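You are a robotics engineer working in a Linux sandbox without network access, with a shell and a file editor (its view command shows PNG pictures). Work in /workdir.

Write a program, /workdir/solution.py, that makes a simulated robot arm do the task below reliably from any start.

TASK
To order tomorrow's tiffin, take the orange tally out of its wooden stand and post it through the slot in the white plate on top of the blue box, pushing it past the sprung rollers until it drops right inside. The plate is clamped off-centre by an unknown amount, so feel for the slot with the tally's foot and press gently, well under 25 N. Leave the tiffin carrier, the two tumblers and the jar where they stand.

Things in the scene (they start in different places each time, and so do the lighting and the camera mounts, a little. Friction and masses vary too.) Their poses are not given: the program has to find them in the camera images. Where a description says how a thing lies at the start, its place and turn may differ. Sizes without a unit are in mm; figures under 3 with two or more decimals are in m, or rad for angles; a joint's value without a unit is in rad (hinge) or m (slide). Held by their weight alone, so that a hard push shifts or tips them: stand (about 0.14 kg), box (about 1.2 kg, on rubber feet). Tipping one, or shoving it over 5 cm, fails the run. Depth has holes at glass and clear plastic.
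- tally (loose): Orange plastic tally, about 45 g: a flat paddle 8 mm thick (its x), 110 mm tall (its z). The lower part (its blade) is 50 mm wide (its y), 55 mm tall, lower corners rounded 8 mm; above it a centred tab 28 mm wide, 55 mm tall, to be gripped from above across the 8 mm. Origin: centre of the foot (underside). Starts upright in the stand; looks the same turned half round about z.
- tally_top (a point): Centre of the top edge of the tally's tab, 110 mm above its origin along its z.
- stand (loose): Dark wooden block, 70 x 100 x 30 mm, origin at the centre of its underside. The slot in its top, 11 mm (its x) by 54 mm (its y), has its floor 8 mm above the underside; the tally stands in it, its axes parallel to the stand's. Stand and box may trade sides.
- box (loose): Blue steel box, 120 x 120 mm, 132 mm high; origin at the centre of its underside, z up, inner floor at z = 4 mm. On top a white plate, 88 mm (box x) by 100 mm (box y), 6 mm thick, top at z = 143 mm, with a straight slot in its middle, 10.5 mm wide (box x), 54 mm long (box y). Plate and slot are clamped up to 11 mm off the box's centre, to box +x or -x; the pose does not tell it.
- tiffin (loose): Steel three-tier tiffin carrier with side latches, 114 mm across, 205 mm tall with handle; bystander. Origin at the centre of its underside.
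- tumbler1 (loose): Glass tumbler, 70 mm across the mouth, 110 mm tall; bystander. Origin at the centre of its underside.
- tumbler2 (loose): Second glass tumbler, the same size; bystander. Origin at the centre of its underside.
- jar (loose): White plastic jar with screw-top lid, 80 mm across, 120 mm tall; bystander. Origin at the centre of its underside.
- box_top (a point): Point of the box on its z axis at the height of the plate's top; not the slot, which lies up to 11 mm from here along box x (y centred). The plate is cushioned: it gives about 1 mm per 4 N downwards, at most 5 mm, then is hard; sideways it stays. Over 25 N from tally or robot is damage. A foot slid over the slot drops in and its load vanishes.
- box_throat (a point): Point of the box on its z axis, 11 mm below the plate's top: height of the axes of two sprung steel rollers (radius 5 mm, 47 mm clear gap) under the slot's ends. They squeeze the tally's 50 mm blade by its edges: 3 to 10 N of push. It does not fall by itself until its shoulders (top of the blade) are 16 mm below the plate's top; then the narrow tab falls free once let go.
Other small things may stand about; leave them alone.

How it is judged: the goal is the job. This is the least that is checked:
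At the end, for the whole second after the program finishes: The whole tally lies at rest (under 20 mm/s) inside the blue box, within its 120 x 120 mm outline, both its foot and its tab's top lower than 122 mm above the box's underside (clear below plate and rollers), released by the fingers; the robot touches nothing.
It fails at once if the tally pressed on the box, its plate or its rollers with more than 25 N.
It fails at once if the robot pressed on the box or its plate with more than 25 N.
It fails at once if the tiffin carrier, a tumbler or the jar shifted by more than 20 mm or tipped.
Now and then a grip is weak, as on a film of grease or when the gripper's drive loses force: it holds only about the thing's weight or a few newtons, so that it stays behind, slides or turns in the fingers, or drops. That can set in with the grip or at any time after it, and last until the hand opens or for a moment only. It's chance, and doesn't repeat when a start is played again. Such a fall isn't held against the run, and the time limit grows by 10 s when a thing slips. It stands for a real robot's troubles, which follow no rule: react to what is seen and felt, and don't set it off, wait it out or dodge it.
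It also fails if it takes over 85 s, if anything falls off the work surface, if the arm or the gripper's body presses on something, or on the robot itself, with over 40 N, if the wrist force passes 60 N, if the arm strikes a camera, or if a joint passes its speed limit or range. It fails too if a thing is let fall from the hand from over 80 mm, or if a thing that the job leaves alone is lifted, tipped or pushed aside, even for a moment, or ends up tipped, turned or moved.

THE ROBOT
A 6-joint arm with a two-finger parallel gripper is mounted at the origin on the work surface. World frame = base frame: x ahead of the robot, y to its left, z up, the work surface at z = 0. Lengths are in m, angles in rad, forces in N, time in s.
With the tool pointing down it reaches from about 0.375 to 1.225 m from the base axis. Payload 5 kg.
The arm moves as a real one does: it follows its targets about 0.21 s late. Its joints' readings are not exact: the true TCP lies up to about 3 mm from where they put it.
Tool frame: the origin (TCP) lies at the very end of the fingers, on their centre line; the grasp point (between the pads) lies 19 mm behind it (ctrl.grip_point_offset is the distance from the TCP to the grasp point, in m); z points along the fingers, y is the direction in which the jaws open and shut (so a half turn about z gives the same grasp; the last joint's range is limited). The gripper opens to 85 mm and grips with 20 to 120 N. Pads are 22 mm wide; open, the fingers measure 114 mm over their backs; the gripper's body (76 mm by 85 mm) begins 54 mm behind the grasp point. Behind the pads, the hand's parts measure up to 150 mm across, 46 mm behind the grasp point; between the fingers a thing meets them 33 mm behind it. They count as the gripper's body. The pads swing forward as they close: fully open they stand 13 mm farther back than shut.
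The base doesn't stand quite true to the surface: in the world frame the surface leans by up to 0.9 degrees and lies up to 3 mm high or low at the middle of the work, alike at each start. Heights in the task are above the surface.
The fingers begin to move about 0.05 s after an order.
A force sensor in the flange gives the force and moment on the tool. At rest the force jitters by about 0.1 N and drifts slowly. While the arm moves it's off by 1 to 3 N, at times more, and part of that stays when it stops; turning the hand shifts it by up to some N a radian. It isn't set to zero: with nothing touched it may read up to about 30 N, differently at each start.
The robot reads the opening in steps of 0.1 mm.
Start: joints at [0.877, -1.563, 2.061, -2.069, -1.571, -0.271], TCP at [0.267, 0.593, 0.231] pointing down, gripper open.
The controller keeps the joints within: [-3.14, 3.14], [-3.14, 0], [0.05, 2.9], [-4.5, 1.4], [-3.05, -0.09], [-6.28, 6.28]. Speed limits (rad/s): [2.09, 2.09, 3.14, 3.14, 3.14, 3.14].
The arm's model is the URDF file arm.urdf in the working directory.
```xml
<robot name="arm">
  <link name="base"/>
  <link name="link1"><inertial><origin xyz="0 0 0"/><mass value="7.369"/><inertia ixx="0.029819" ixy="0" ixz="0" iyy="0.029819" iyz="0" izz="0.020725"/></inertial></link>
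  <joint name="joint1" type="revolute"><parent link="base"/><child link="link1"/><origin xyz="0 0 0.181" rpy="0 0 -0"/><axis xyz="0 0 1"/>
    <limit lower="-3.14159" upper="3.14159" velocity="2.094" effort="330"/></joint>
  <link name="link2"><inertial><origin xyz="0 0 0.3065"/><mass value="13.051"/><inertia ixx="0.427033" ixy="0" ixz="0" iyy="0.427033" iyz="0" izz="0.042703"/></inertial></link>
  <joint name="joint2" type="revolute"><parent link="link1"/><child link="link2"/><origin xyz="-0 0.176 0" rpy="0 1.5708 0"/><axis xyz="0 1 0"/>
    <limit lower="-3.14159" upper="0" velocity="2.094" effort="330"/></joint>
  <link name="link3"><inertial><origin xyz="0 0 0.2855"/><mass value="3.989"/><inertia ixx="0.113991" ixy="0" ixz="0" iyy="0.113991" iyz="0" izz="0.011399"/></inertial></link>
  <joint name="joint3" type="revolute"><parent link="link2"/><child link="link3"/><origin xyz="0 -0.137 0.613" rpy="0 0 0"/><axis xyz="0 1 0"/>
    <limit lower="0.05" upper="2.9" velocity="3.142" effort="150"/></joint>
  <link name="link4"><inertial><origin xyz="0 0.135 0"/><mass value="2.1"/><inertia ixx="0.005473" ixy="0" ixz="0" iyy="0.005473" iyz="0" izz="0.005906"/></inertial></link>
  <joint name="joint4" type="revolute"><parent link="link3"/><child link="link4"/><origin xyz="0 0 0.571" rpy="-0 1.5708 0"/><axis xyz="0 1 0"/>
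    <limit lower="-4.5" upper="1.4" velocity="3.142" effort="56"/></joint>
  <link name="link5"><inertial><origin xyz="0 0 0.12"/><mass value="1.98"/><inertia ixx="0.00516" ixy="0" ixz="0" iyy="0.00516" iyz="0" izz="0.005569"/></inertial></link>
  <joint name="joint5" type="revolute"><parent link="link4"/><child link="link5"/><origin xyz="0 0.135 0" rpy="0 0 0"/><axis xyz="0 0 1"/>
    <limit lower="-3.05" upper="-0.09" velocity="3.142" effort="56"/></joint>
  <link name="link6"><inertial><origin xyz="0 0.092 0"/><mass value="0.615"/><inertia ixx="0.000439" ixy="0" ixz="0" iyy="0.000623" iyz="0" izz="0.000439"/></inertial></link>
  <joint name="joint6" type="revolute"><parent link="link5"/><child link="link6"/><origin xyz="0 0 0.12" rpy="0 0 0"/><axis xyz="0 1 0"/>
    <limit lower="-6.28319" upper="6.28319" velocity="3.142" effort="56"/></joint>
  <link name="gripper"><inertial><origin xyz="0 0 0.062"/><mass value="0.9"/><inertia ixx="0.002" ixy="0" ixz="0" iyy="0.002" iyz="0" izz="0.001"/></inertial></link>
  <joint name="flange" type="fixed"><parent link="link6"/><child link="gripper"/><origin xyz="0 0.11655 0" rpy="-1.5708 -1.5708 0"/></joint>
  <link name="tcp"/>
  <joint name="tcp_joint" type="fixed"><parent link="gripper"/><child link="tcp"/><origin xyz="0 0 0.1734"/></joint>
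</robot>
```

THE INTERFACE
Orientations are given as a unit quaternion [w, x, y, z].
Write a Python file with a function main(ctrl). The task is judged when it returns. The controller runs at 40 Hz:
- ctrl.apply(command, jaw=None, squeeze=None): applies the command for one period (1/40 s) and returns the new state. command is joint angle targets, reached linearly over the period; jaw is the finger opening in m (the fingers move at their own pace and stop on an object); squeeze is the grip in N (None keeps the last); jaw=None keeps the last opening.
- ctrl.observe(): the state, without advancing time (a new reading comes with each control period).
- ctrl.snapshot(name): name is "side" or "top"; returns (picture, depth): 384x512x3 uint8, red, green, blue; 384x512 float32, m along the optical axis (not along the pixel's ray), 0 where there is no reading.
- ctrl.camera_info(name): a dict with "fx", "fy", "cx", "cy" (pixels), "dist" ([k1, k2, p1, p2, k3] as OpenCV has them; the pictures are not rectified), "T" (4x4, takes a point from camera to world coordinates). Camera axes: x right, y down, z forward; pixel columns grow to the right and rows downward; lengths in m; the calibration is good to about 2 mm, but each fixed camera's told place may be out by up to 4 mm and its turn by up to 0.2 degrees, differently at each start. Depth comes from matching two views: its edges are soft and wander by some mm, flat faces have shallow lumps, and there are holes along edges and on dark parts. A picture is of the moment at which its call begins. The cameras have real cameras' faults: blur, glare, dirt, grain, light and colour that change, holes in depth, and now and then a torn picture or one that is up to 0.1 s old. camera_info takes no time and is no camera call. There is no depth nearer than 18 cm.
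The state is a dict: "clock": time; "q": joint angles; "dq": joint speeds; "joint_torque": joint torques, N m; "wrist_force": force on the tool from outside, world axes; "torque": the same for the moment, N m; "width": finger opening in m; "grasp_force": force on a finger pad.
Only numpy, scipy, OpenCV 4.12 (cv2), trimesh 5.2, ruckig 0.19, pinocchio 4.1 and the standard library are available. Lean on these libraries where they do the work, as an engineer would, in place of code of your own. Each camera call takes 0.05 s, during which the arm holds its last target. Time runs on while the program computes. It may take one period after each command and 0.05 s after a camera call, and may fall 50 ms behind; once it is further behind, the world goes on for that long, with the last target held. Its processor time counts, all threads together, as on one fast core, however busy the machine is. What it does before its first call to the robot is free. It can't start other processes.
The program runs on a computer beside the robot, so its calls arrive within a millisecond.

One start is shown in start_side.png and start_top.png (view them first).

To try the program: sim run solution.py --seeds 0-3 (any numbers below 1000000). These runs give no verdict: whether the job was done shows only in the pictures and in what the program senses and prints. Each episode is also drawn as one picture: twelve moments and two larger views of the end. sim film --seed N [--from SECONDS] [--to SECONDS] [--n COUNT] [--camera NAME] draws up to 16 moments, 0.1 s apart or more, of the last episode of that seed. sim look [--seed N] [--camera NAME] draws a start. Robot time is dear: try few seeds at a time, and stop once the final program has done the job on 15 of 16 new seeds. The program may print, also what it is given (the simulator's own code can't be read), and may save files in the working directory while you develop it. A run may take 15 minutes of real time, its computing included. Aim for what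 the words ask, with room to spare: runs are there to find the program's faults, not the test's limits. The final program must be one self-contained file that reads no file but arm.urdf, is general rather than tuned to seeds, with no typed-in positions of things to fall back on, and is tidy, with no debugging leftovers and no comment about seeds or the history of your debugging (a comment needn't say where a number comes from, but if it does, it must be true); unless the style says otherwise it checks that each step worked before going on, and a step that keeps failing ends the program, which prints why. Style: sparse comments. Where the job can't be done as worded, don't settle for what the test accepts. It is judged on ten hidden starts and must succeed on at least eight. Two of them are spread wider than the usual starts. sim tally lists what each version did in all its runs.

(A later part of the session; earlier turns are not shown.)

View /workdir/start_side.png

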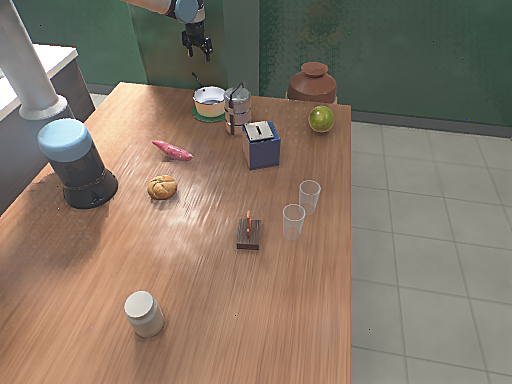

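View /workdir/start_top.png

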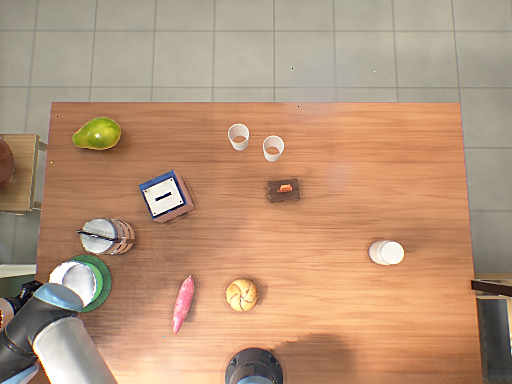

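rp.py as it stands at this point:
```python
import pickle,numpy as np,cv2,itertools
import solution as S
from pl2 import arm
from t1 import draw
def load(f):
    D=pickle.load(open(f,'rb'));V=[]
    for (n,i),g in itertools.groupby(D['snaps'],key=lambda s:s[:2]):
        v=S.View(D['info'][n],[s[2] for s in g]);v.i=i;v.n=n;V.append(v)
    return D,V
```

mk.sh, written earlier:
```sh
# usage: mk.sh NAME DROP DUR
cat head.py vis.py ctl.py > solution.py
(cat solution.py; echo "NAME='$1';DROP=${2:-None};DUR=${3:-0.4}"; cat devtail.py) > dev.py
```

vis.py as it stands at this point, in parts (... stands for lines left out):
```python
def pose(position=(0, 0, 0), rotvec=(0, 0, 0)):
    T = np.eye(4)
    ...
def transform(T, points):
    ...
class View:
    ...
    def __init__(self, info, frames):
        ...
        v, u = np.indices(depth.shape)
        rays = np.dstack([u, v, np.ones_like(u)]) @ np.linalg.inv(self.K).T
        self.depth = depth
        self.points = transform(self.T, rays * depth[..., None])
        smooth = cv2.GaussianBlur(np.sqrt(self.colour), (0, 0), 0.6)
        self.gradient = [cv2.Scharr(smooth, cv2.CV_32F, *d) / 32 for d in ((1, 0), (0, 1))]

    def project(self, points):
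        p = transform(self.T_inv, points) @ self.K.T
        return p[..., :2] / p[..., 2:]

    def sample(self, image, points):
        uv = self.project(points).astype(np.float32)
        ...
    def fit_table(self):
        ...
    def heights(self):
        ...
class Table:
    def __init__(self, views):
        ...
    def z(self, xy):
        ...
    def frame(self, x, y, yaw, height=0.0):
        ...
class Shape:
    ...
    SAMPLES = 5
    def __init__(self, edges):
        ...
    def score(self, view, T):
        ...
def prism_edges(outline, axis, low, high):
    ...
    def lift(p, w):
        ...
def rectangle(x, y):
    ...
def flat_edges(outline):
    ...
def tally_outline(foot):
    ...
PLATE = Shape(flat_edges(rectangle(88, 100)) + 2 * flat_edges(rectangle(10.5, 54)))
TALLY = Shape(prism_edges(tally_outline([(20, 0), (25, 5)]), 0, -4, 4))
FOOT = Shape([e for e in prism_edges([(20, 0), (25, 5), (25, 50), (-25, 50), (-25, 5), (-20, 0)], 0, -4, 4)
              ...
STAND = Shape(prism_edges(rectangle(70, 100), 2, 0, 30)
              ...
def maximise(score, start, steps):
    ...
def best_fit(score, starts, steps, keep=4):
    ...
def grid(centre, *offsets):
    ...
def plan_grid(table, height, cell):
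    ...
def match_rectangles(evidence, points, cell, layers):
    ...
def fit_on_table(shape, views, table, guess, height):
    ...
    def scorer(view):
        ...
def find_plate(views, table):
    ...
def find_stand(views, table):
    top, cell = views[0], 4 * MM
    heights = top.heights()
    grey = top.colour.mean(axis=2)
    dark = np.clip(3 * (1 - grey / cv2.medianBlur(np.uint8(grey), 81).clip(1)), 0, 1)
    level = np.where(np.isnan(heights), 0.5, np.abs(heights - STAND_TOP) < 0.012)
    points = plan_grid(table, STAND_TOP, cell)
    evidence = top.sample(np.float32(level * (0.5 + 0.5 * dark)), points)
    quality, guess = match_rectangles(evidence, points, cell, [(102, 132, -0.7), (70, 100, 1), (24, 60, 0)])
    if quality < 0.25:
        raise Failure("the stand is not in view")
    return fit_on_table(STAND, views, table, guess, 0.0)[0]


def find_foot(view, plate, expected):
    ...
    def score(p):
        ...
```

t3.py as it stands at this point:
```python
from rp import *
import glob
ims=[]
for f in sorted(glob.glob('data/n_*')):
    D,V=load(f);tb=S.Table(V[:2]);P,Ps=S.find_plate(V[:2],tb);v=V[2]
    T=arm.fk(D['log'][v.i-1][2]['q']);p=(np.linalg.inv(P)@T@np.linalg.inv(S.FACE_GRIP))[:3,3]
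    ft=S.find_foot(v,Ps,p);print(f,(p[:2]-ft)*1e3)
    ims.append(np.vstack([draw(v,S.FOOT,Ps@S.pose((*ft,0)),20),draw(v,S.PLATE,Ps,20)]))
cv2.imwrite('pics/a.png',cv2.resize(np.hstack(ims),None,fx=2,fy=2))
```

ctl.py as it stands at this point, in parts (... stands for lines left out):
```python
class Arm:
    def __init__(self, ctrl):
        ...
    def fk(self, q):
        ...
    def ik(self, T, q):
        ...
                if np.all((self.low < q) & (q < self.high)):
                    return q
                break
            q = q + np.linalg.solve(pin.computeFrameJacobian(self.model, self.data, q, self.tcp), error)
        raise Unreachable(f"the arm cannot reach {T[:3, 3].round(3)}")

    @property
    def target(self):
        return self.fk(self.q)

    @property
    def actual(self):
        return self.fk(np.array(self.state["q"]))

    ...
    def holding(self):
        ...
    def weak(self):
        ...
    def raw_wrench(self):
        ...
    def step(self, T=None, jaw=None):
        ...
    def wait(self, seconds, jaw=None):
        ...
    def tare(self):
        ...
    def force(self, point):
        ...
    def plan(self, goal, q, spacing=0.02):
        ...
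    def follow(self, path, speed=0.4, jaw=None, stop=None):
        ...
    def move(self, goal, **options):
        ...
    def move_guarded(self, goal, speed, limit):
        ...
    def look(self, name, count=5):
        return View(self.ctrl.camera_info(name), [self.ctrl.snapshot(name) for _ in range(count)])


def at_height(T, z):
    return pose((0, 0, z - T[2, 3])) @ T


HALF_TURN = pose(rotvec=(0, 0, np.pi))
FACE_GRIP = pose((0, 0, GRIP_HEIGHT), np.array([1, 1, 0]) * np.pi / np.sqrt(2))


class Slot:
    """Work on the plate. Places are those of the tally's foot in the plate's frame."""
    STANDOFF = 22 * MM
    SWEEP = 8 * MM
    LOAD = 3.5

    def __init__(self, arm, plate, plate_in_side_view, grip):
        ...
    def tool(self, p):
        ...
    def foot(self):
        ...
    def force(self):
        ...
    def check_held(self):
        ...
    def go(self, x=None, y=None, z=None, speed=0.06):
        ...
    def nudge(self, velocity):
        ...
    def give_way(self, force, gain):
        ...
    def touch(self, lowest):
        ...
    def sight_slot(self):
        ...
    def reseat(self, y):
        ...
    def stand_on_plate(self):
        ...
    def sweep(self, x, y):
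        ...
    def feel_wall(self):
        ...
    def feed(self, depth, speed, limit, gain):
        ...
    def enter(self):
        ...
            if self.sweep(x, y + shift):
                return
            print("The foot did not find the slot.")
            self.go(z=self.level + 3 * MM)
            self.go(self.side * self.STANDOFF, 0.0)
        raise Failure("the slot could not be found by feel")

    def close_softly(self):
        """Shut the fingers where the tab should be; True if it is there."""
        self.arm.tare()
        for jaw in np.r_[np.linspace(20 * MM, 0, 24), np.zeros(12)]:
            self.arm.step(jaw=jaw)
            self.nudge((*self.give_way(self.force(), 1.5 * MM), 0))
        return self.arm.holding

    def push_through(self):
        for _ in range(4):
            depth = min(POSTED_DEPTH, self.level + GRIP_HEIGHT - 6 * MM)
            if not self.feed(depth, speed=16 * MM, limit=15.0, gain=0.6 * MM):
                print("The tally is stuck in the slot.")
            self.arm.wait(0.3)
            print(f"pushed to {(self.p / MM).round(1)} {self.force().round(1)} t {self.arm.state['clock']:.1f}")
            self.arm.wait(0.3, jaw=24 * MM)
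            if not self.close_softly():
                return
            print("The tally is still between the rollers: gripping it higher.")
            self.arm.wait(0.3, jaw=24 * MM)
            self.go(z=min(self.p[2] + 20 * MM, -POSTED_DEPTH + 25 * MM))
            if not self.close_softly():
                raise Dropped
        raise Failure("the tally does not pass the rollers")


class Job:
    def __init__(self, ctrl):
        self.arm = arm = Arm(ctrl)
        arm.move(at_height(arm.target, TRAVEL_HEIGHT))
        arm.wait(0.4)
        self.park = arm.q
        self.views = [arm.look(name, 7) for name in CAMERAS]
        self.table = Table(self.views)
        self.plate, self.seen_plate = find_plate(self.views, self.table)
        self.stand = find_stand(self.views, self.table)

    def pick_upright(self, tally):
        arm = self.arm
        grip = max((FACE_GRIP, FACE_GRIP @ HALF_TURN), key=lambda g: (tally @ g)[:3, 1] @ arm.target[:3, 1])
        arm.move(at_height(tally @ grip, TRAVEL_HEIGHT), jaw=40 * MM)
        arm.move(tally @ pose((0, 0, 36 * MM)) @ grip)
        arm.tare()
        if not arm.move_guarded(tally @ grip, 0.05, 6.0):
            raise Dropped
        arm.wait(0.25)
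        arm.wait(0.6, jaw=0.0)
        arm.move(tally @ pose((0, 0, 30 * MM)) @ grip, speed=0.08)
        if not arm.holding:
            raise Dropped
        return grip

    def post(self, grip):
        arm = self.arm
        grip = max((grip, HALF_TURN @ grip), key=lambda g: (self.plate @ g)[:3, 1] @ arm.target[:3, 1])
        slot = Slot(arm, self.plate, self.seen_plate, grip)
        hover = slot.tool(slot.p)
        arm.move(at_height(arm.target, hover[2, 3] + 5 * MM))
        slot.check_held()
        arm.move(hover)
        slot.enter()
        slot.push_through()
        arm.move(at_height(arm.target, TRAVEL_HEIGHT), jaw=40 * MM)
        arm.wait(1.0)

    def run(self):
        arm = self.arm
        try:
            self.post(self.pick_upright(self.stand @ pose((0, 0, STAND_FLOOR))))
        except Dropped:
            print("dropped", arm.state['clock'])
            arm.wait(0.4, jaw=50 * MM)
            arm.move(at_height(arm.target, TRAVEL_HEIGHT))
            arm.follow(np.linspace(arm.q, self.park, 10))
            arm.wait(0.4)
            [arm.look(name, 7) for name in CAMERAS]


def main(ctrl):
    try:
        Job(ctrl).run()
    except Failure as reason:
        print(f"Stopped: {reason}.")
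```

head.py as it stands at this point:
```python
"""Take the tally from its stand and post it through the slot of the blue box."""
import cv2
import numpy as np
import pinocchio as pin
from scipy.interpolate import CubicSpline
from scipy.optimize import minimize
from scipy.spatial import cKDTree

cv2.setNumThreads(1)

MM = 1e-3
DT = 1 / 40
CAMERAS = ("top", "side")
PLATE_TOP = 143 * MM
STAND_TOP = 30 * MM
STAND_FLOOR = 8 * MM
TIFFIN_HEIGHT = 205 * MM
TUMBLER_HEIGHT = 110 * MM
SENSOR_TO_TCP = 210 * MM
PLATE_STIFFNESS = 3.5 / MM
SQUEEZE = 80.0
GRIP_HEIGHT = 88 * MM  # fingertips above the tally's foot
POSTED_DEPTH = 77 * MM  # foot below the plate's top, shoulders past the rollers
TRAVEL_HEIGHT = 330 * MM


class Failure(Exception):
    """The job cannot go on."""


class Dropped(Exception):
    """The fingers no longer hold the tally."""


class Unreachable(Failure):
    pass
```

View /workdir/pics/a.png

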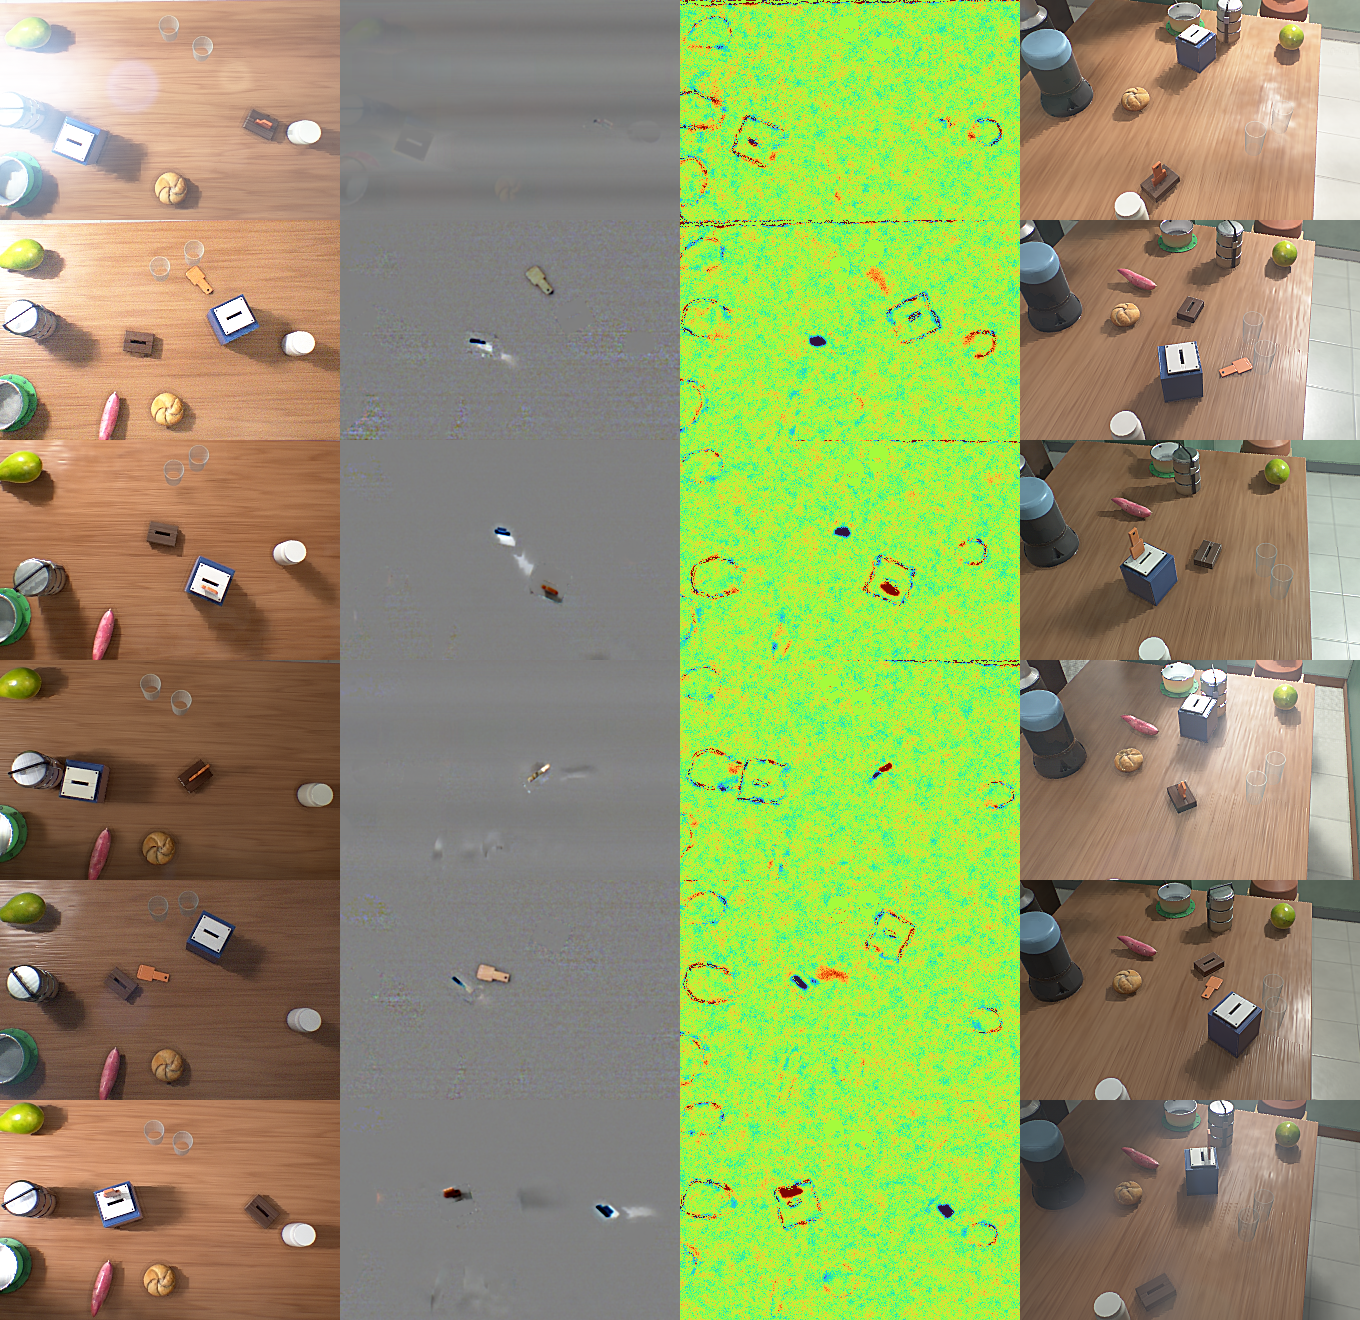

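```bash
cd /workdir; python3 - <<'E'
s=open('vis.py').read()
s=s.replace("guess, 0.0)[0]","guess, 0.0)")
s+='''

def tally_surface(cell=5.5):
    """Points on the tally's faces, and the outward area vector that each stands for."""
    points, areas = [], []
    for size, centre in (((8, 50, 55), (0, 0, 27.5)), ((8, 28, 55), (0, 0, 82.5))):
        size = np.array(size, float)
        for normal in np.vstack([np.eye(3), -np.eye(3)]):
            counts = np.where(normal, 1, np.round(size / cell)).astype(int)
            spots = grid(centre + normal * size / 2, *(((np.arange(n) + 0.5) / n - 0.5) * s for n, s in zip(counts, size)))
            spots = spots[(spots[:, 2] != 55) | (np.abs(spots[:, 1]) > 14)]
            points.append(spots)
            areas.append(np.tile(normal * np.prod(np.where(normal, 1, size / counts)), (len(spots), 1)))
    return np.vstack(points) * MM, np.vstack(areas) * MM ** 2


TALLY_POINTS, TALLY_AREAS = tally_surface()
TALLY_MIDDLE = np.array([0, 0, 47 * MM])


def turned_orange(before, now, first_pose):
    """From 0 to 1, how much each pixel has warmed against the first picture with its tally painted out."""
    mask = np.zeros(before.depth.shape, np.uint8)
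    outline = before.project(transform(first_pose, TALLY_POINTS))
    cv2.fillConvexPoly(mask, cv2.convexHull(np.int32(outline.round())), 1)
    empty = cv2.inpaint(np.uint8(before.colour), cv2.dilate(mask, np.ones((5, 5))), 2, cv2.INPAINT_TELEA)

    def warmth(picture):
        logs = np.log(cv2.GaussianBlur(np.float32(picture), (0, 0), 0.7) + 20)
        return logs[..., 0] - 0.4 * logs[..., 1] - 0.6 * logs[..., 2]

    change = warmth(now.colour) - warmth(empty)
    change -= (cv2.medianBlur(np.uint8(np.clip(change * 200 + 128.5, 0, 255)), 61) - np.float32(128)) / 200
    nearby = cv2.dilate(cv2.blur(change, (3, 3)), np.ones((5, 5)))
    return np.clip(change / np.maximum(nearby, 0.14), 0, 1)


def coverage(view, evidence, poses):
    """Area of each pose's silhouette that looks like the tally, less the area that does not."""
    R, origins = poses[:, :3, :3], poses[:, :3, 3]
    points = TALLY_POINTS @ R.transpose(0, 2, 1) + origins[:, None]
    sight = view.eye - origins
    sight /= np.linalg.norm(sight, axis=1, keepdims=True)
    areas = np.maximum((sight[:, None] @ R)[:, 0] @ TALLY_AREAS.T, 0)
    values, depths = np.moveaxis(view.sample(evidence, points), -1, 0)
    hidden = depths < transform(view.T_inv, points)[..., 2] - 25 * MM
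    return (areas * ~hidden * (values - 0.4)).sum(axis=1)


def find_loose_tally(before, views, table, first_pose):
    """Pose of the tally wherever it has come to rest, or None if it is not in sight."""
    maps = [np.dstack([turned_orange(b, v, first_pose), v.depth]) for b, v in zip(before, views)]

    def score(poses):
        return sum(coverage(v, m, poses) for v, m in zip(views, maps))

    top = views[0]
    on_table = cv2.dilate(np.uint8(np.abs(top.heights() - 0.1) < 0.12), np.ones((5, 5)))
    blobs = cv2.GaussianBlur(np.maximum(maps[0][..., 0] - 0.3, 0) * on_table, (0, 0), 5)
    turns = np.array([pose(rotvec=(0, 0, yaw)) @ pose(rotvec=lean) @ pose(-TALLY_MIDDLE)
                      for yaw in np.radians(np.arange(0, 360, 18))
                      for lean in np.radians([(0, 0, 0), (25, 0, 0), (90, 0, 0), (0, 30, 0), (0, 60, 0),
                                              (0, 90, 0), (0, 115, 0), (0, 150, 0)])])
    starts = []
    for _ in range(3):
        u, v = cv2.minMaxLoc(blobs)[3]
        cv2.circle(blobs, (u, v), 16, 0, -1)
        ray = top.T[:3, :3] @ np.linalg.solve(top.K, [u, v, 1])
        for z in np.arange(5, 210, 12) * MM:
            poses = pose(top.eye + ray * (z - top.eye[2]) / ray[2]) @ turns
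            starts += zip(score(poses), poses)
    starts = [T for _, T in sorted(starts, key=lambda s: -s[0])[:10]]

    def moved(T, p):
        return T @ pose(TALLY_MIDDLE + p[:3], p[3:]) @ pose(-TALLY_MIDDLE)

    def refined(T):
        p, value = maximise(lambda p: score(moved(T, p)[None])[0], np.zeros(6), np.repeat([5 * MM, 0.15], 3))
        return value, moved(T, p)

    value, T = refined(max(map(refined, starts), key=lambda r: r[0])[1])
    print('loose', value / MM ** 2, [coverage(v, m, T[None]) / MM ** 2 for v, m in zip(views, maps)])
    return T if value > 300 * MM ** 2 else None
'''
s=s.replace("    def project(self, points):","""    def shift(self, offset):
        self.T = pose(offset) @ self.T
        self.T_inv = np.linalg.inv(self.T)
        self.eye = self.T[:3, 3]
        self.points = self.points + offset

    def project(self, points):""")
open('vis.py','w').write(s)
E
sh mk.sh n
cat > t5.py <<'E'
from rp import *
import glob,time,sys
rows=[]
for f in sorted(glob.glob(sys.argv[1])):
    D,V=load(f);tb=S.Table(V[:2]);P,Ps=S.find_plate(V[:2],tb);St,Ss=S.find_stand(V[:2],tb)
    off=(P-Ps+St-Ss)[:3,3]/2;V[1].shift(off)
    F=St@S.pose((0,0,.008))
    for k in range(2,len(V)):
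      if V[k].n!='top':continue
      N=V[k:k+2];N[1].shift(off)
      t=time.process_time();T=S.find_loose_tally(V[:2],N,tb,F);print(f,time.process_time()-t)
      if T is None: continue
      print('   h',(T[2,3]-tb.z(T[:2,3])).round(4),'up',(tb.lean[:3,2]@T[:3,:3]).round(3),'inplate',(np.linalg.inv(P)@T)[:3,3].round(4),'instand',(np.linalg.inv(F)@T)[:3,3].round(4))
      r=[draw(v,S.TALLY,T) for v in N]
      for b,v in zip(V,N):
        v.colour=np.dstack([S.turned_orange(b,v,F)*255]*3);r.append(draw(v,S.TALLY,T))
      rows.append(np.hstack(r))
if len(rows)%2:rows.append(rows[0]*0)
n=len(rows)//2
cv2.imwrite('pics/a.png',np.hstack([np.vstack(rows[:n]),np.vstack(rows[n:])]))
E
OMP_NUM_THREADS=1 python3 t5.py 'data/d_*'
```

View /workdir/pics/a.png

```text
loose 1185.9420082039467 [array([438.04500261]), array([747.89700559])]
data/d_0.37975.pkl 0.9517252429999998
   h 0.0156 up [ 0.042 -0.046  0.998] inplate [ 0.2733 -0.5508 -0.1274] instand [-0.0019  0.0014  0.0076]
loose 2385.591002676046 [array([720.38658552]), array([1665.20441716])]
data/d_0.38087.pkl 1.0530686400000002
   h 0.0139 up [-0.994  0.104  0.032] inplate [ 0.2282  0.0354 -0.1291] instand [ 0.2843 -0.1615  0.0059]
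loose 1197.8546609834439 [array([254.35122745]), array([943.50343354])]
data/d_0.39253.pkl 1.0020024449999996
   h 0.1473 up [-0.004  0.01   1.   ] inplate [-0.022  -0.0006  0.0043] instand [-0.1542 -0.1816  0.1393]
loose 1002.8455942009164 [array([602.69504097]), array([400.15055323])]
data/d_0.40387.pkl 1.1033795239999993
   h 0.0227 up [-0.13  -0.45   0.884] inplate [ 0.0809 -0.3493 -0.1203] instand [0.0034 0.0114 0.0147]
loose 3581.3389099648175 [array([2024.56424834]), array([1556.77466162])]
data/d_0.40607.pkl 1.0153372479999998
   h 0.0078 up [-1.    -0.007  0.011] inplate [-0.2077  0.1705 -0.1352] instand [ 0.0747 -0.0162 -0.0002]
loose 793.4873301513559 [array([330.10931471]), array([463.37801544])]
data/d_0.40835.pkl 1.1361726799999996
   h 0.1459 up [ 0.002 -0.024  1.   ] inplate [ 0.0249 -0.      0.0029] instand [-0.3176  0.3928  0.1379]
```

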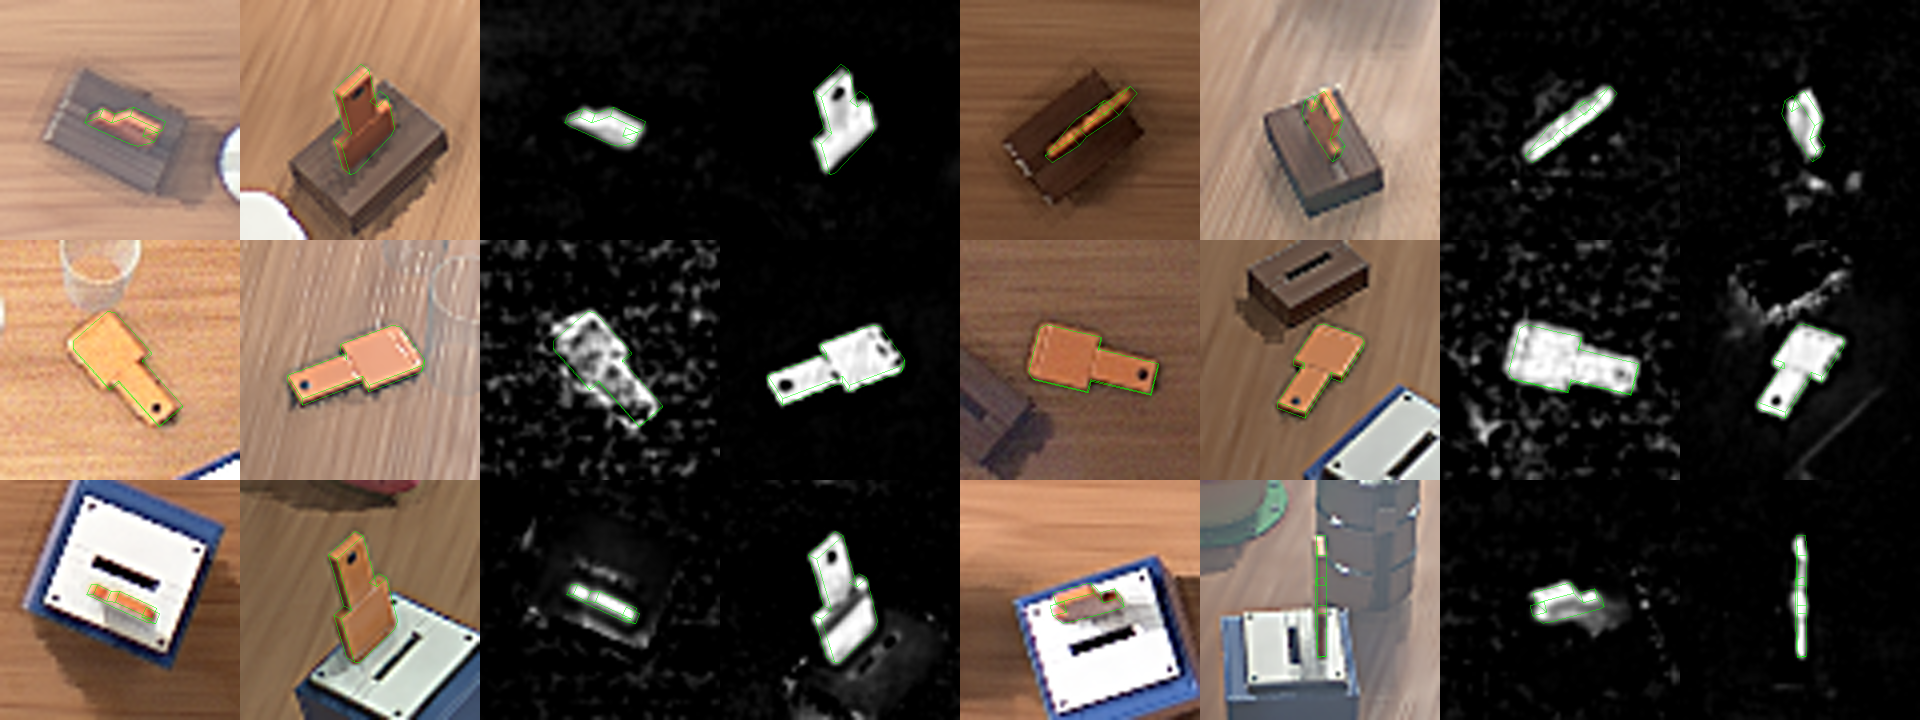

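```bash
cd /workdir; python3 - <<'E'
s=open('vis.py').read()
a=s.index("    def moved(T, p):")
s=s[:a]+'''    def refined(T, measure, step):
        def moved(p):
            return T @ pose(TALLY_MIDDLE + p[:3], p[3:]) @ pose(-TALLY_MIDDLE)

        p, value = maximise(lambda p: measure(moved(p)), np.zeros(6), np.repeat([step, 30 * step], 3))
        return value, moved(p)

    value, T = max((refined(T, lambda T: score(T[None])[0], 5 * MM) for T in starts), key=lambda r: r[0])
    print('loose', value / MM ** 2)
    if value < 350 * MM ** 2:
        return None
    _, sharp = refined(T, lambda T: sum(TALLY.score(v, T) for v in views), 1.5 * MM)
    return settled(sharp if score(sharp[None])[0] > 0.7 * value else T, top, table)


def settled(T, top, table):
    """The pose made exactly flat if it is nearly so on the table, the stand or the plate."""
    middle = transform(T, TALLY_MIDDLE)
    height = middle[2] - table.z(middle[:2])
    rest = min(np.array([0, STAND_TOP, PLATE_TOP]) + 4 * MM, key=lambda h: abs(h - height))
    if abs(T[2, 2]) > 0.15 or abs(T[2, 1]) > 0.25 or abs(rest - height) > 14 * MM:
        return T

    def flat(p):
        return table.frame(*p, rest) @ pose(rotvec=(0, np.pi / 2, 0)) @ pose(-TALLY_MIDDLE)

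    ray = middle - top.eye
    guess = np.r_[(middle + ray * (rest - height) / ray[2])[:2], np.arctan2(T[1, 2], T[0, 2])]
    return flat(maximise(lambda p: TALLY.score(top, flat(p)), guess, np.array([1.5 * MM, 1.5 * MM, 0.03]))[0])


def find_obstacles(top, table, tally):
    """Points that fill everything standing on the table but the tally; holes in depth count as glass."""
    heights, grey = top.heights(), top.colour.mean(axis=2)
    solid = (heights > 12 * MM) & (heights < TIFFIN_HEIGHT + 15 * MM)
    points = np.c_[top.points[solid][:, :2], heights[solid]]
    points[:, 2] += table.z(points[:, :2])
    local = transform(np.linalg.inv(tally), points)
    # Soft depth edges smear the tally down along the camera's rays.
    smear = cKDTree(top.project(transform(tally, TALLY_POINTS))).query(top.project(points))[0] < 3.5
    points = points[~smear & (np.abs(local - [0, 0, 55 * MM]) > np.array([10, 30, 60]) * MM).any(axis=1)]
    holes = np.isnan(heights) & (grey > 0.6 * np.median(grey[np.abs(heights) < 10 * MM]))
    v, u = np.nonzero(cv2.morphologyEx(np.uint8(holes), cv2.MORPH_OPEN, np.ones((7, 7))))
    rays = np.c_[u, v, np.ones_like(u)] @ np.linalg.inv(top.K).T @ top.T[:3, :3].T
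    glass = top.eye + rays * (0.7 * TUMBLER_HEIGHT - top.eye[2]) / rays[:, 2:]
    glass[:, 2] = TUMBLER_HEIGHT + 5 * MM
    points = np.vstack([points, glass])
    points = np.vstack([points * [1, 1, share] for share in np.linspace(0.2, 1, 7)])
    return np.unique((points / (4 * MM)).round(), axis=0) * 4 * MM
'''
open('vis.py','w').write(s)

s=open('ctl.py').read()
a=s.index("    def close_softly(self):")
s=s[:a]+'''    def close_softly(self):
        """Shut the fingers where the tab should be; True if it is there."""
        self.arm.tare()
        for jaw in np.linspace(self.arm.state["width"], -10 * MM, 20).clip(0):
            self.arm.step(jaw=jaw)
            self.nudge((*self.give_way(self.force(), 1.5 * MM), 0))
        return self.arm.holding

    def push(self, depth):
        return self.feed(depth, speed=16 * MM, limit=15.0, gain=0.6 * MM)

    def take_from_above(self):
        """Grip the tab of a tally that stands in the slot."""
        arm = self.arm
        self.grip, self.level = nearest_turn(self.plate, FACE_GRIP, arm.target), 0.0
        arm.move(self.tool(self.p + [0, 0, 70 * MM]), jaw=OPENING)
        arm.move(self.tool(self.p + [0, 0, 32 * MM]))
        arm.tare()
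        if not (arm.move_guarded(self.tool(self.p), 0.03, 4.0) and self.close_softly()):
            raise Dropped

    def change_grip(self):
        """Leave the tally between the rollers and swap a slanting grip for one from above."""
        if not self.push(45 * MM):
            print("The tally went less deep than planned.")
        self.arm.wait(0.3)
        self.arm.wait(0.4, jaw=self.arm.state["width"] + 20 * MM)
        self.arm.move(self.tool(self.p + [0, 0, 70 * MM]), speed=0.15)
        self.p[2] -= self.level
        self.take_from_above()

    def push_through(self):
        """Push the shoulders past the rollers, let go, and feel whether the tally has fallen."""
        for _ in range(4):
            arrived = self.push(min(POSTED_DEPTH, self.level + GRIP_HEIGHT - 6 * MM))
            self.arm.wait(0.3)
            print(f"pushed {arrived} to {(self.p / MM).round(1)} {self.force().round(1)} t {self.arm.state['clock']:.1f}")
            self.arm.wait(0.3, jaw=24 * MM)
            if not self.close_softly():
                return
            print("The tally is still between the rollers.")
            if arrived:
                self.arm.wait(0.3, jaw=24 * MM)
                self.go(z=self.p[2] + 20 * MM)
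                if not self.close_softly():
                    raise Dropped
        raise Failure("the tally does not pass the rollers")


class Job:
    def __init__(self, ctrl):
        self.arm = arm = Arm(ctrl)
        arm.move(at_height(arm.target, TRAVEL_HEIGHT))
        arm.wait(0.4)
        self.park = arm.q
        self.first_views = views = [arm.look(name, 7) for name in CAMERAS]
        self.table = Table(views)
        self.plate, self.seen_plate = find_plate(views, self.table)
        stand, seen_stand = find_stand(views, self.table)
        self.side_offset = (self.plate - self.seen_plate + stand - seen_stand)[:3, 3] / 2
        views[1].shift(self.side_offset)
        self.first_pose = stand @ pose((0, 0, STAND_FLOOR))
        self.obstacles = find_obstacles(views[0], self.table, self.first_pose)

    def withdraw(self):
        arm = self.arm
        arm.wait(0.3, jaw=max(arm.state["width"], 24 * MM))
        arm.move(at_height(arm.target, max(TRAVEL_HEIGHT, arm.target[2, 3])))

    def search(self):
        """Clear the view and find the tally again."""
        arm = self.arm
        self.withdraw()
        arm.follow(np.linspace(arm.q, self.park, 10), speed=0.6)
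        arm.wait(0.4)
        for _ in range(3):
            views = [arm.look(name, 7) for name in CAMERAS]
            views[1].shift(self.side_offset)
            tally = find_loose_tally(self.first_views, views, self.table, self.first_pose)
            if tally is not None:
                self.obstacles = find_obstacles(views[0], self.table, tally)
                print('found', tally[:3].round(3).tolist(), arm.state['clock'])
                return tally
        raise Failure("the tally is nowhere to be seen outside the box")

    def room(self, tool, opening):
        """Gap between the robot and the obstacles with the tool at a pose; -inf if it cannot get there."""
        arm = self.arm
        wrist = transform(tool, np.array([0, 0, -WRIST_TO_TCP]))
        if tool[2, 2] > -0.45 or np.hypot(*wrist[:2]) < 0.375:
            return -np.inf
        try:
            q = arm.plan(at_height(tool, TRAVEL_HEIGHT), arm.q, spacing=0.1)[-1]
            q = arm.plan(tool, q, spacing=0.1)[-1]
        except Unreachable:
            return -np.inf
        links = arm.wrist_points(q)
        points = self.obstacles[self.obstacles[:, 2] > tool[2, 3] + 3 * MM]
        x, y, z = transform(np.linalg.inv(tool), points).T / MM
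        x, y, radius = np.abs(x), np.abs(y), np.hypot(x, y)
        parts = [(x - 12, y - opening / MM / 2 - 15, np.abs(z + 22) - 22),
                 (x - 20, y - 66 - opening / MM / 10, np.abs(z + 85) - 40),
                 (radius - 44, np.abs(z + 125) - 52), (radius - 52, np.abs(z + 260) - 87)]
        gaps = [np.linalg.norm(np.maximum(part, 0), axis=0).min() * MM for part in parts]
        gaps.append(cKDTree(links).query(points)[0].min() - 75 * MM)
        gaps.append((links[:, 2] - self.table.z(links[:, :2])).min() - 75 * MM)
        return min(gaps)

    def choose_grip(self, tally):
        """The first kind of grip with room to spare, or else the roomiest."""
        best = (2 * MM, None)
        for kind in GRIPS:
            for grip in kind:
                grip = grip._replace(tool=nearest_turn(tally, grip.tool, self.arm.target, flip_tool=True))
                tool = tally @ grip.tool
                if tool[2, 2] < -0.62 and abs(tool[2, 1]) < 0.55:
                    best = max(best, (self.room(tool, grip.opening), grip), key=lambda b: b[0])
            if best[0] > 10 * MM:
                break
        if best[1] is None:
            raise Failure("there is no room to grip the tally where it lies")
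        print('grip', best[0], best[1].tool[:3].round(2).tolist())
        return best[1]

    def lower(self, tool, clear, beyond):
        """Come down slowly from just above a pose until something is felt; True if it was."""
        arm = self.arm
        arm.move(pose((0, 0, clear + 25 * MM)) @ tool)
        arm.tare()
        if not arm.move_guarded(pose((0, 0, clear)) @ tool, 0.03, 4.0):
            return True
        for z in np.arange(clear, -beyond, -5 * MM * DT):
            arm.step(pose((0, 0, z)) @ tool)
            if arm.force(tool[:3, 3])[2] > 2.5:
                arm.step(pose((0, 0, arm.actual[2, 3] - tool[2, 3])) @ tool)
                return True
        return False

    def pick(self, tally, grip):
        """Take the tally; return the tool's pose in the tally's frame."""
        arm, tool = self.arm, tally @ grip.tool
        arm.move(at_height(tool, TRAVEL_HEIGHT), speed=0.55, jaw=grip.opening)
        if grip is GRIPS[0][0] or abs(grip.tool[2, 2] + 1) < 1e-6:
            way_out = tally[:3, 2]
            arm.move(pose(36 * MM * way_out) @ tool)
            arm.tare()
            if not arm.move_guarded(tool, 0.05, 5.0):
                raise Dropped
            arm.wait(0.25)
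        else:
            way_out = np.array([0, 0, 1.0])
            flat = abs(tally[2, 0]) > 0.999
            if self.lower(tool, 10 * MM, 6 * MM if flat else 0.0):
                swing = pad_setback(grip.opening) - pad_setback(grip.width)
                arm.move(pose((0, 0, 0.8 * MM - swing * tool[2, 2])) @ arm.target)
            arm.wait(0.25)
            tool = arm.target
        for _ in range(3):
            arm.wait(0.6, jaw=0.0)
            if abs(arm.state["width"] - grip.width) > 5 * MM:
                print('width', arm.state['width'])
                raise Dropped
            if not arm.weak:
                break
            print("The grip feels weak: gripping afresh.")
            arm.wait(0.4, jaw=grip.opening)
        arm.move(pose(35 * MM * way_out) @ tool, speed=0.08)
        return np.linalg.inv(tally) @ tool

    def carry(self, goal, hang):
        """Rise over what lies on the way, with the tally hanging that far below the tool, and cross."""
        arm = self.arm
        way = [arm.fk(q)[:2, 3] for q in arm.plan(at_height(goal, TRAVEL_HEIGHT), arm.q)]
        near = cKDTree(way).query(self.obstacles[:, :2])[0] < 75 * MM
        highest = self.obstacles[near, 2].max(initial=0.0)
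        if highest > PLATE_TOP + 20 * MM:
            highest = max(highest, TIFFIN_HEIGHT)
        z = max(goal[2, 3], arm.target[2, 3], highest + hang + 28 * MM)
        for waypoint in (at_height(arm.target, z), at_height(goal, z)):
            arm.move(waypoint)
            if not arm.holding:
                raise Dropped

    def lay_down(self, held):
        """Put the tally flat on a free part of the table, turned so that it can be gripped for posting."""
        r, azimuth = grid(0.0, np.arange(0.5, 0.72, 0.03), np.arange(-0.7, 0.71, 0.05)).T
        spots = np.c_[r * np.cos(azimuth), r * np.sin(azimuth)]
        free = cKDTree(self.obstacles[:, :2]).query(spots)[0].clip(max=0.16)
        spot = spots[np.argmax(free - 0.05 * np.linalg.norm(spots - self.plate[:2, 3], axis=1))]
        face_up = np.sign(-held[0, 2])
        slant = edge_grip(face_up, 45, 92 * MM)
        lying = [self.table.frame(*spot, yaw, 4 * MM) @ pose(rotvec=(0, -face_up * np.pi / 2, 0)) @ pose(-TALLY_MIDDLE)
                 for yaw in np.radians(np.arange(0, 360, 30))]
        tally = max(lying, key=lambda T: min(self.room(T @ slant.tool, slant.opening), self.room(T @ held, 0.07), 0.04)
                    + 0.005 * (T @ held)[:3, 1] @ self.arm.target[:3, 1])
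        self.carry(at_height(tally @ held, TRAVEL_HEIGHT), 0.0)
        self.lower(tally @ held, 8 * MM, 8 * MM)
        self.arm.wait(0.2)
        self.arm.wait(0.4, jaw=self.arm.state["width"] + 20 * MM)

    def post(self, held):
        arm = self.arm
        upright = abs(held[2, 2] + 1) < 1e-6
        if upright:
            held = nearest_turn(self.plate, held, arm.target)
        else:
            held = max((held, HALF_TURN @ held), key=lambda g: self.room(self.plate @ pose((0, 0, -45 * MM)) @ g, 0.05))
        slot = Slot(arm, self.plate, self.seen_plate, held)
        hover = slot.tool(slot.p)
        self.carry(hover if upright else at_height(hover, TRAVEL_HEIGHT), GRIP_HEIGHT)
        if arm.target[2, 3] > hover[2, 3] + MM:
            arm.move(hover)
        slot.enter()
        if not upright:
            slot.change_grip()
        slot.push_through()

    def attempt(self, tally):
        """One try from where the tally is; True once it is in the box."""
        x, y, z = (np.linalg.inv(self.plate) @ tally)[:3, 3]
        if tally[2, 2] > 0.95 and abs(x) < 8 * MM and abs(y) < 10 * MM and z < -8 * MM:
            slot = Slot(self.arm, self.plate, self.seen_plate, FACE_GRIP)
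            slot.p = np.array([0, 0, z])
            self.arm.move(at_height(self.plate @ nearest_turn(self.plate, FACE_GRIP, self.arm.target), TRAVEL_HEIGHT))
            slot.take_from_above()
            slot.push_through()
            return True
        grip = self.choose_grip(tally)
        held = self.pick(tally, grip)
        if grip.for_posting:
            self.post(held)
        else:
            print("No room for a posting grip: moving the tally to a free place.")
            self.lay_down(held)
        return grip.for_posting

    def run(self):
        tally = self.first_pose
        for _ in range(5):
            try:
                if self.attempt(tally):
                    self.withdraw()
                    self.arm.wait(1.0)
                    print("The tally is in the box.")
                    return
            except Dropped:
                print("The tally is not in the fingers: looking for it.", self.arm.state['clock'])
            tally = self.search()
        raise Failure("the tally keeps getting away")


def main(ctrl):
    try:
        Job(ctrl).run()
    except Failure as reason:
        print(f"Stopped: {reason}.")
'''
a=s.index("HALF_TURN = ");b=s.index("class Slot:")
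s=s[:a]+'''# tool: the tool's pose in the tally's frame; width: what the shut fingers should read.
Grip = namedtuple("Grip", "tool width opening for_posting")
HALF_TURN = pose(rotvec=(0, 0, np.pi))
FACE_GRIP = pose((0, 0, GRIP_HEIGHT), np.array([1, 1, 0]) * np.pi / np.sqrt(2))


def pad_setback(opening):
    return 13 * MM * (opening / (85 * MM)) ** 2.6


def edge_grip(face_up, slant, z):
    """Across the edges at height z of a lying tally, the tool leaning towards the tab by slant degrees."""
    width = 28 * MM if z > 55 * MM else 50 * MM
    slant = np.radians(slant)
    tip = (11 * MM * np.sin(slant) - 3 * MM - pad_setback(width), 0, z - 8 * MM * np.sin(slant))
    tool = pose(tip, (0, -np.pi / 2 - slant, 0))
    return Grip(tool if face_up > 0 else HALF_TURN @ tool, width, width + 18 * MM, slant > 0)


GRIPS = [[Grip(FACE_GRIP, 8 * MM, OPENING, True)],
         [edge_grip(face, 45, 92 * MM) for face in (1, -1)],
         [edge_grip(face, 33, 92 * MM) for face in (1, -1)],
         [edge_grip(face, 0, z * MM) for face in (1, -1) for z in (20, 40, 75, 95)]]


def nearest_turn(frame, tool, reference, flip_tool=False):
    """The tool pose, or its half-turned twin, whichever lies nearer the reference once placed in the frame."""
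    twin = tool @ HALF_TURN if flip_tool else HALF_TURN @ tool
    return max((tool, twin), key=lambda t: (frame @ t)[:3, 1] @ reference[:3, 1])


'''+s[b:]
s=s.replace('''    @property
    def target(self):''','''    def wrist_points(self, q):
        """Points along the wrist's links."""
        self.fk(q)
        corners = [self.data.oMi[joint].translation.copy() for joint in (4, 5, 6)]
        return np.vstack([np.linspace(a, b, 4) for a, b in zip(corners, corners[1:])])

    @property
    def target(self):''')
s=s.replace("grip is GRIPS[0][0] or abs(","abs(")
open('ctl.py','w').write(s)
s=open('head.py').read()
s=s.replace("import cv2","from collections import namedtuple\n\nimport cv2").replace("SQUEEZE =","WRIST_TO_TCP = 290 * MM\nOPENING = 44 * MM\nSQUEEZE =")
open('head.py','w').write(s)
E
sh mk.sh n; OMP_NUM_THREADS=1 python3 t5.py 'data/d_*'
cat > t6.py <<'E'
from rp import *
import glob,time,sys
ims=[]
for f in sorted(glob.glob(sys.argv[1])):
    D,V=load(f);J=S.Job.__new__(S.Job);J.arm=arm;arm.q=np.array(D['log'][V[0].i-1][1])
    J.table=tb=S.Table(V[:2]);P,Ps=S.find_plate(V[:2],tb);St,Ss=S.find_stand(V[:2],tb)
    off=(P-Ps+St-Ss)[:3,3]/2;V[1].shift(off);F=St@S.pose((0,0,.008));print(f)
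    J.obstacles=S.find_obstacles(V[0],tb,F);J.choose_grip(F)
    N=[v for k,v in enumerate(V) if k>1 and(v.n=='top' or V[k-1].n=='top')][:2];N[1].shift(off)
    T=S.find_loose_tally(V[:2],N,tb,F);t=time.process_time()
    J.obstacles=O=S.find_obstacles(N[0],tb,T)
    print([[round(J.room(T@g.tool,g.opening),3) for g in k] for k in S.GRIPS]);J.choose_grip(T);print(time.process_time()-t,len(O))
    im=np.zeros((400,600,3),np.uint8)
    for p in O[np.argsort(O[:,2])]: cv2.circle(im,(int(300-p[1]*500),int(500-p[0]*500)),1,cv2.applyColorMap(np.uint8([[p[2]*1100]]),cv2.COLORMAP_TURBO)[0,0].tolist(),-1)
    for p in S.transform(T,S.TALLY_POINTS): cv2.circle(im,(int(300-p[1]*500),int(500-p[0]*500)),1,(255,255,255),-1)
    ims.append(im)
cv2.imwrite('pics/b.png',np.vstack([np.hstack(ims[:3]),np.hstack(ims[3:6])]))
E
OMP_NUM_THREADS=1 python3 t6.py 'data/d_*'
```

View /workdir/pics/b.png

```text
loose 1185.6809021956453
data/d_0.37975.pkl 1.03402829
   h 0.007 up [-0.013  0.03   0.999] inplate [ 0.2764 -0.5567 -0.136 ] instand [ 0.0019 -0.0041 -0.001 ]
loose 2384.460578612345
data/d_0.38087.pkl 0.9620558860000004
   h 0.004 up [-1. -0.  0.] inplate [ 0.2329  0.0385 -0.139 ] instand [ 0.2868 -0.1564 -0.004 ]
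loose 1197.4111762016591
data/d_0.39253.pkl 0.9291848629999997
   h 0.145 up [-0.009  0.022  1.   ] inplate [-0.0225  0.0003  0.0019] instand [-0.1546 -0.1806  0.1369]
loose 1002.6224292827185
data/d_0.40387.pkl 0.8893213630000005
   h 0.0265 up [-0.136 -0.536  0.833] inplate [ 0.0769 -0.3489 -0.1165] instand [0.0009 0.0146 0.0185]
loose 3581.3389099648175
data/d_0.40607.pkl 0.9191448700000002
   h 0.004 up [-1. -0.  0.] inplate [-0.2053  0.1734 -0.139 ] instand [ 0.0764 -0.0128 -0.004 ]
loose 793.4708165428927
data/d_0.40835.pkl 1.0139116359999996
   h 0.1434 up [0.001 0.019 1.   ] inplate [ 0.0239 -0.0022  0.0004] instand [-0.3162  0.3908  0.1354]
data/d_0.37975.pkl
grip 0.08166893411817194 [[0.0, 1.0, 0.0, 0.0], [1.0, 0.0, -0.0, 0.0], [-0.0, 0.0, -1.0, 0.09]]
loose 1185.6809021956453
[[np.float64(0.081)], [-inf, np.float64(0.031)], [-inf, np.float64(0.03)], [-inf, -inf, -inf, -inf, -inf, -inf, -inf, -inf]]
grip 0.0805536764358655 [[-0.0, -1.0, 0.0, 0.0], [-1.0, -0.0, -0.0, 0.0], [0.0, -0.0, -1.0, 0.09]]
0.15637381100000036 51025
data/d_0.38087.pkl
grip 0.19061379379505647 [[0.0, 1.0, 0.0, 0.0], [1.0, 0.0, -0.0, 0.0], [-0.0, 0.0, -1.0, 0.09]]
loose 2384.460578612345
[[-inf], [-inf, np.float64(-0.008)], [-inf, np.float64(0.0)], [-inf, -inf, -inf, -inf, np.float64(0.0), np.float64(0.0), np.float64(0.019), np.float64(0.034)]]
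grip 0.03402188054379107 [[0.0, 0.0, 1.0, 0.0], [-0.0, 1.0, -0.0, -0.0], [-1.0, -0.0, 0.0, 0.1]]
0.4801342389999945 55115
data/d_0.39253.pkl
grip 0.09998758894464299 [[0.0, 1.0, 0.0, 0.0], [1.0, 0.0, -0.0, 0.0], [-0.0, 0.0, -1.0, 0.09]]
loose 1197.4111762016591
Traceback (most recent call last):
  File "/workdir/t6.py", line 12, in <module>
    print([[round(J.room(T@g.tool,g.opening),3) for g in k] for k in S.GRIPS]);J.choose_grip(T);print(time.process_time()-t,len(O))
                  ~~~~~~^^^^^^^^^^^^^^^^^^^^
  File "/workdir/solution.py", line 806, in room
    gaps = [np.linalg.norm(np.maximum(part, 0), axis=0).min() * MM for part in parts]
            ~~~~~~~~~~~~~~~~~~~~~~~~~~~~~~~~~~~~~~~~~~~~~~~^^
ValueError: zero-size array to reduction operation minimum which has no identity
```

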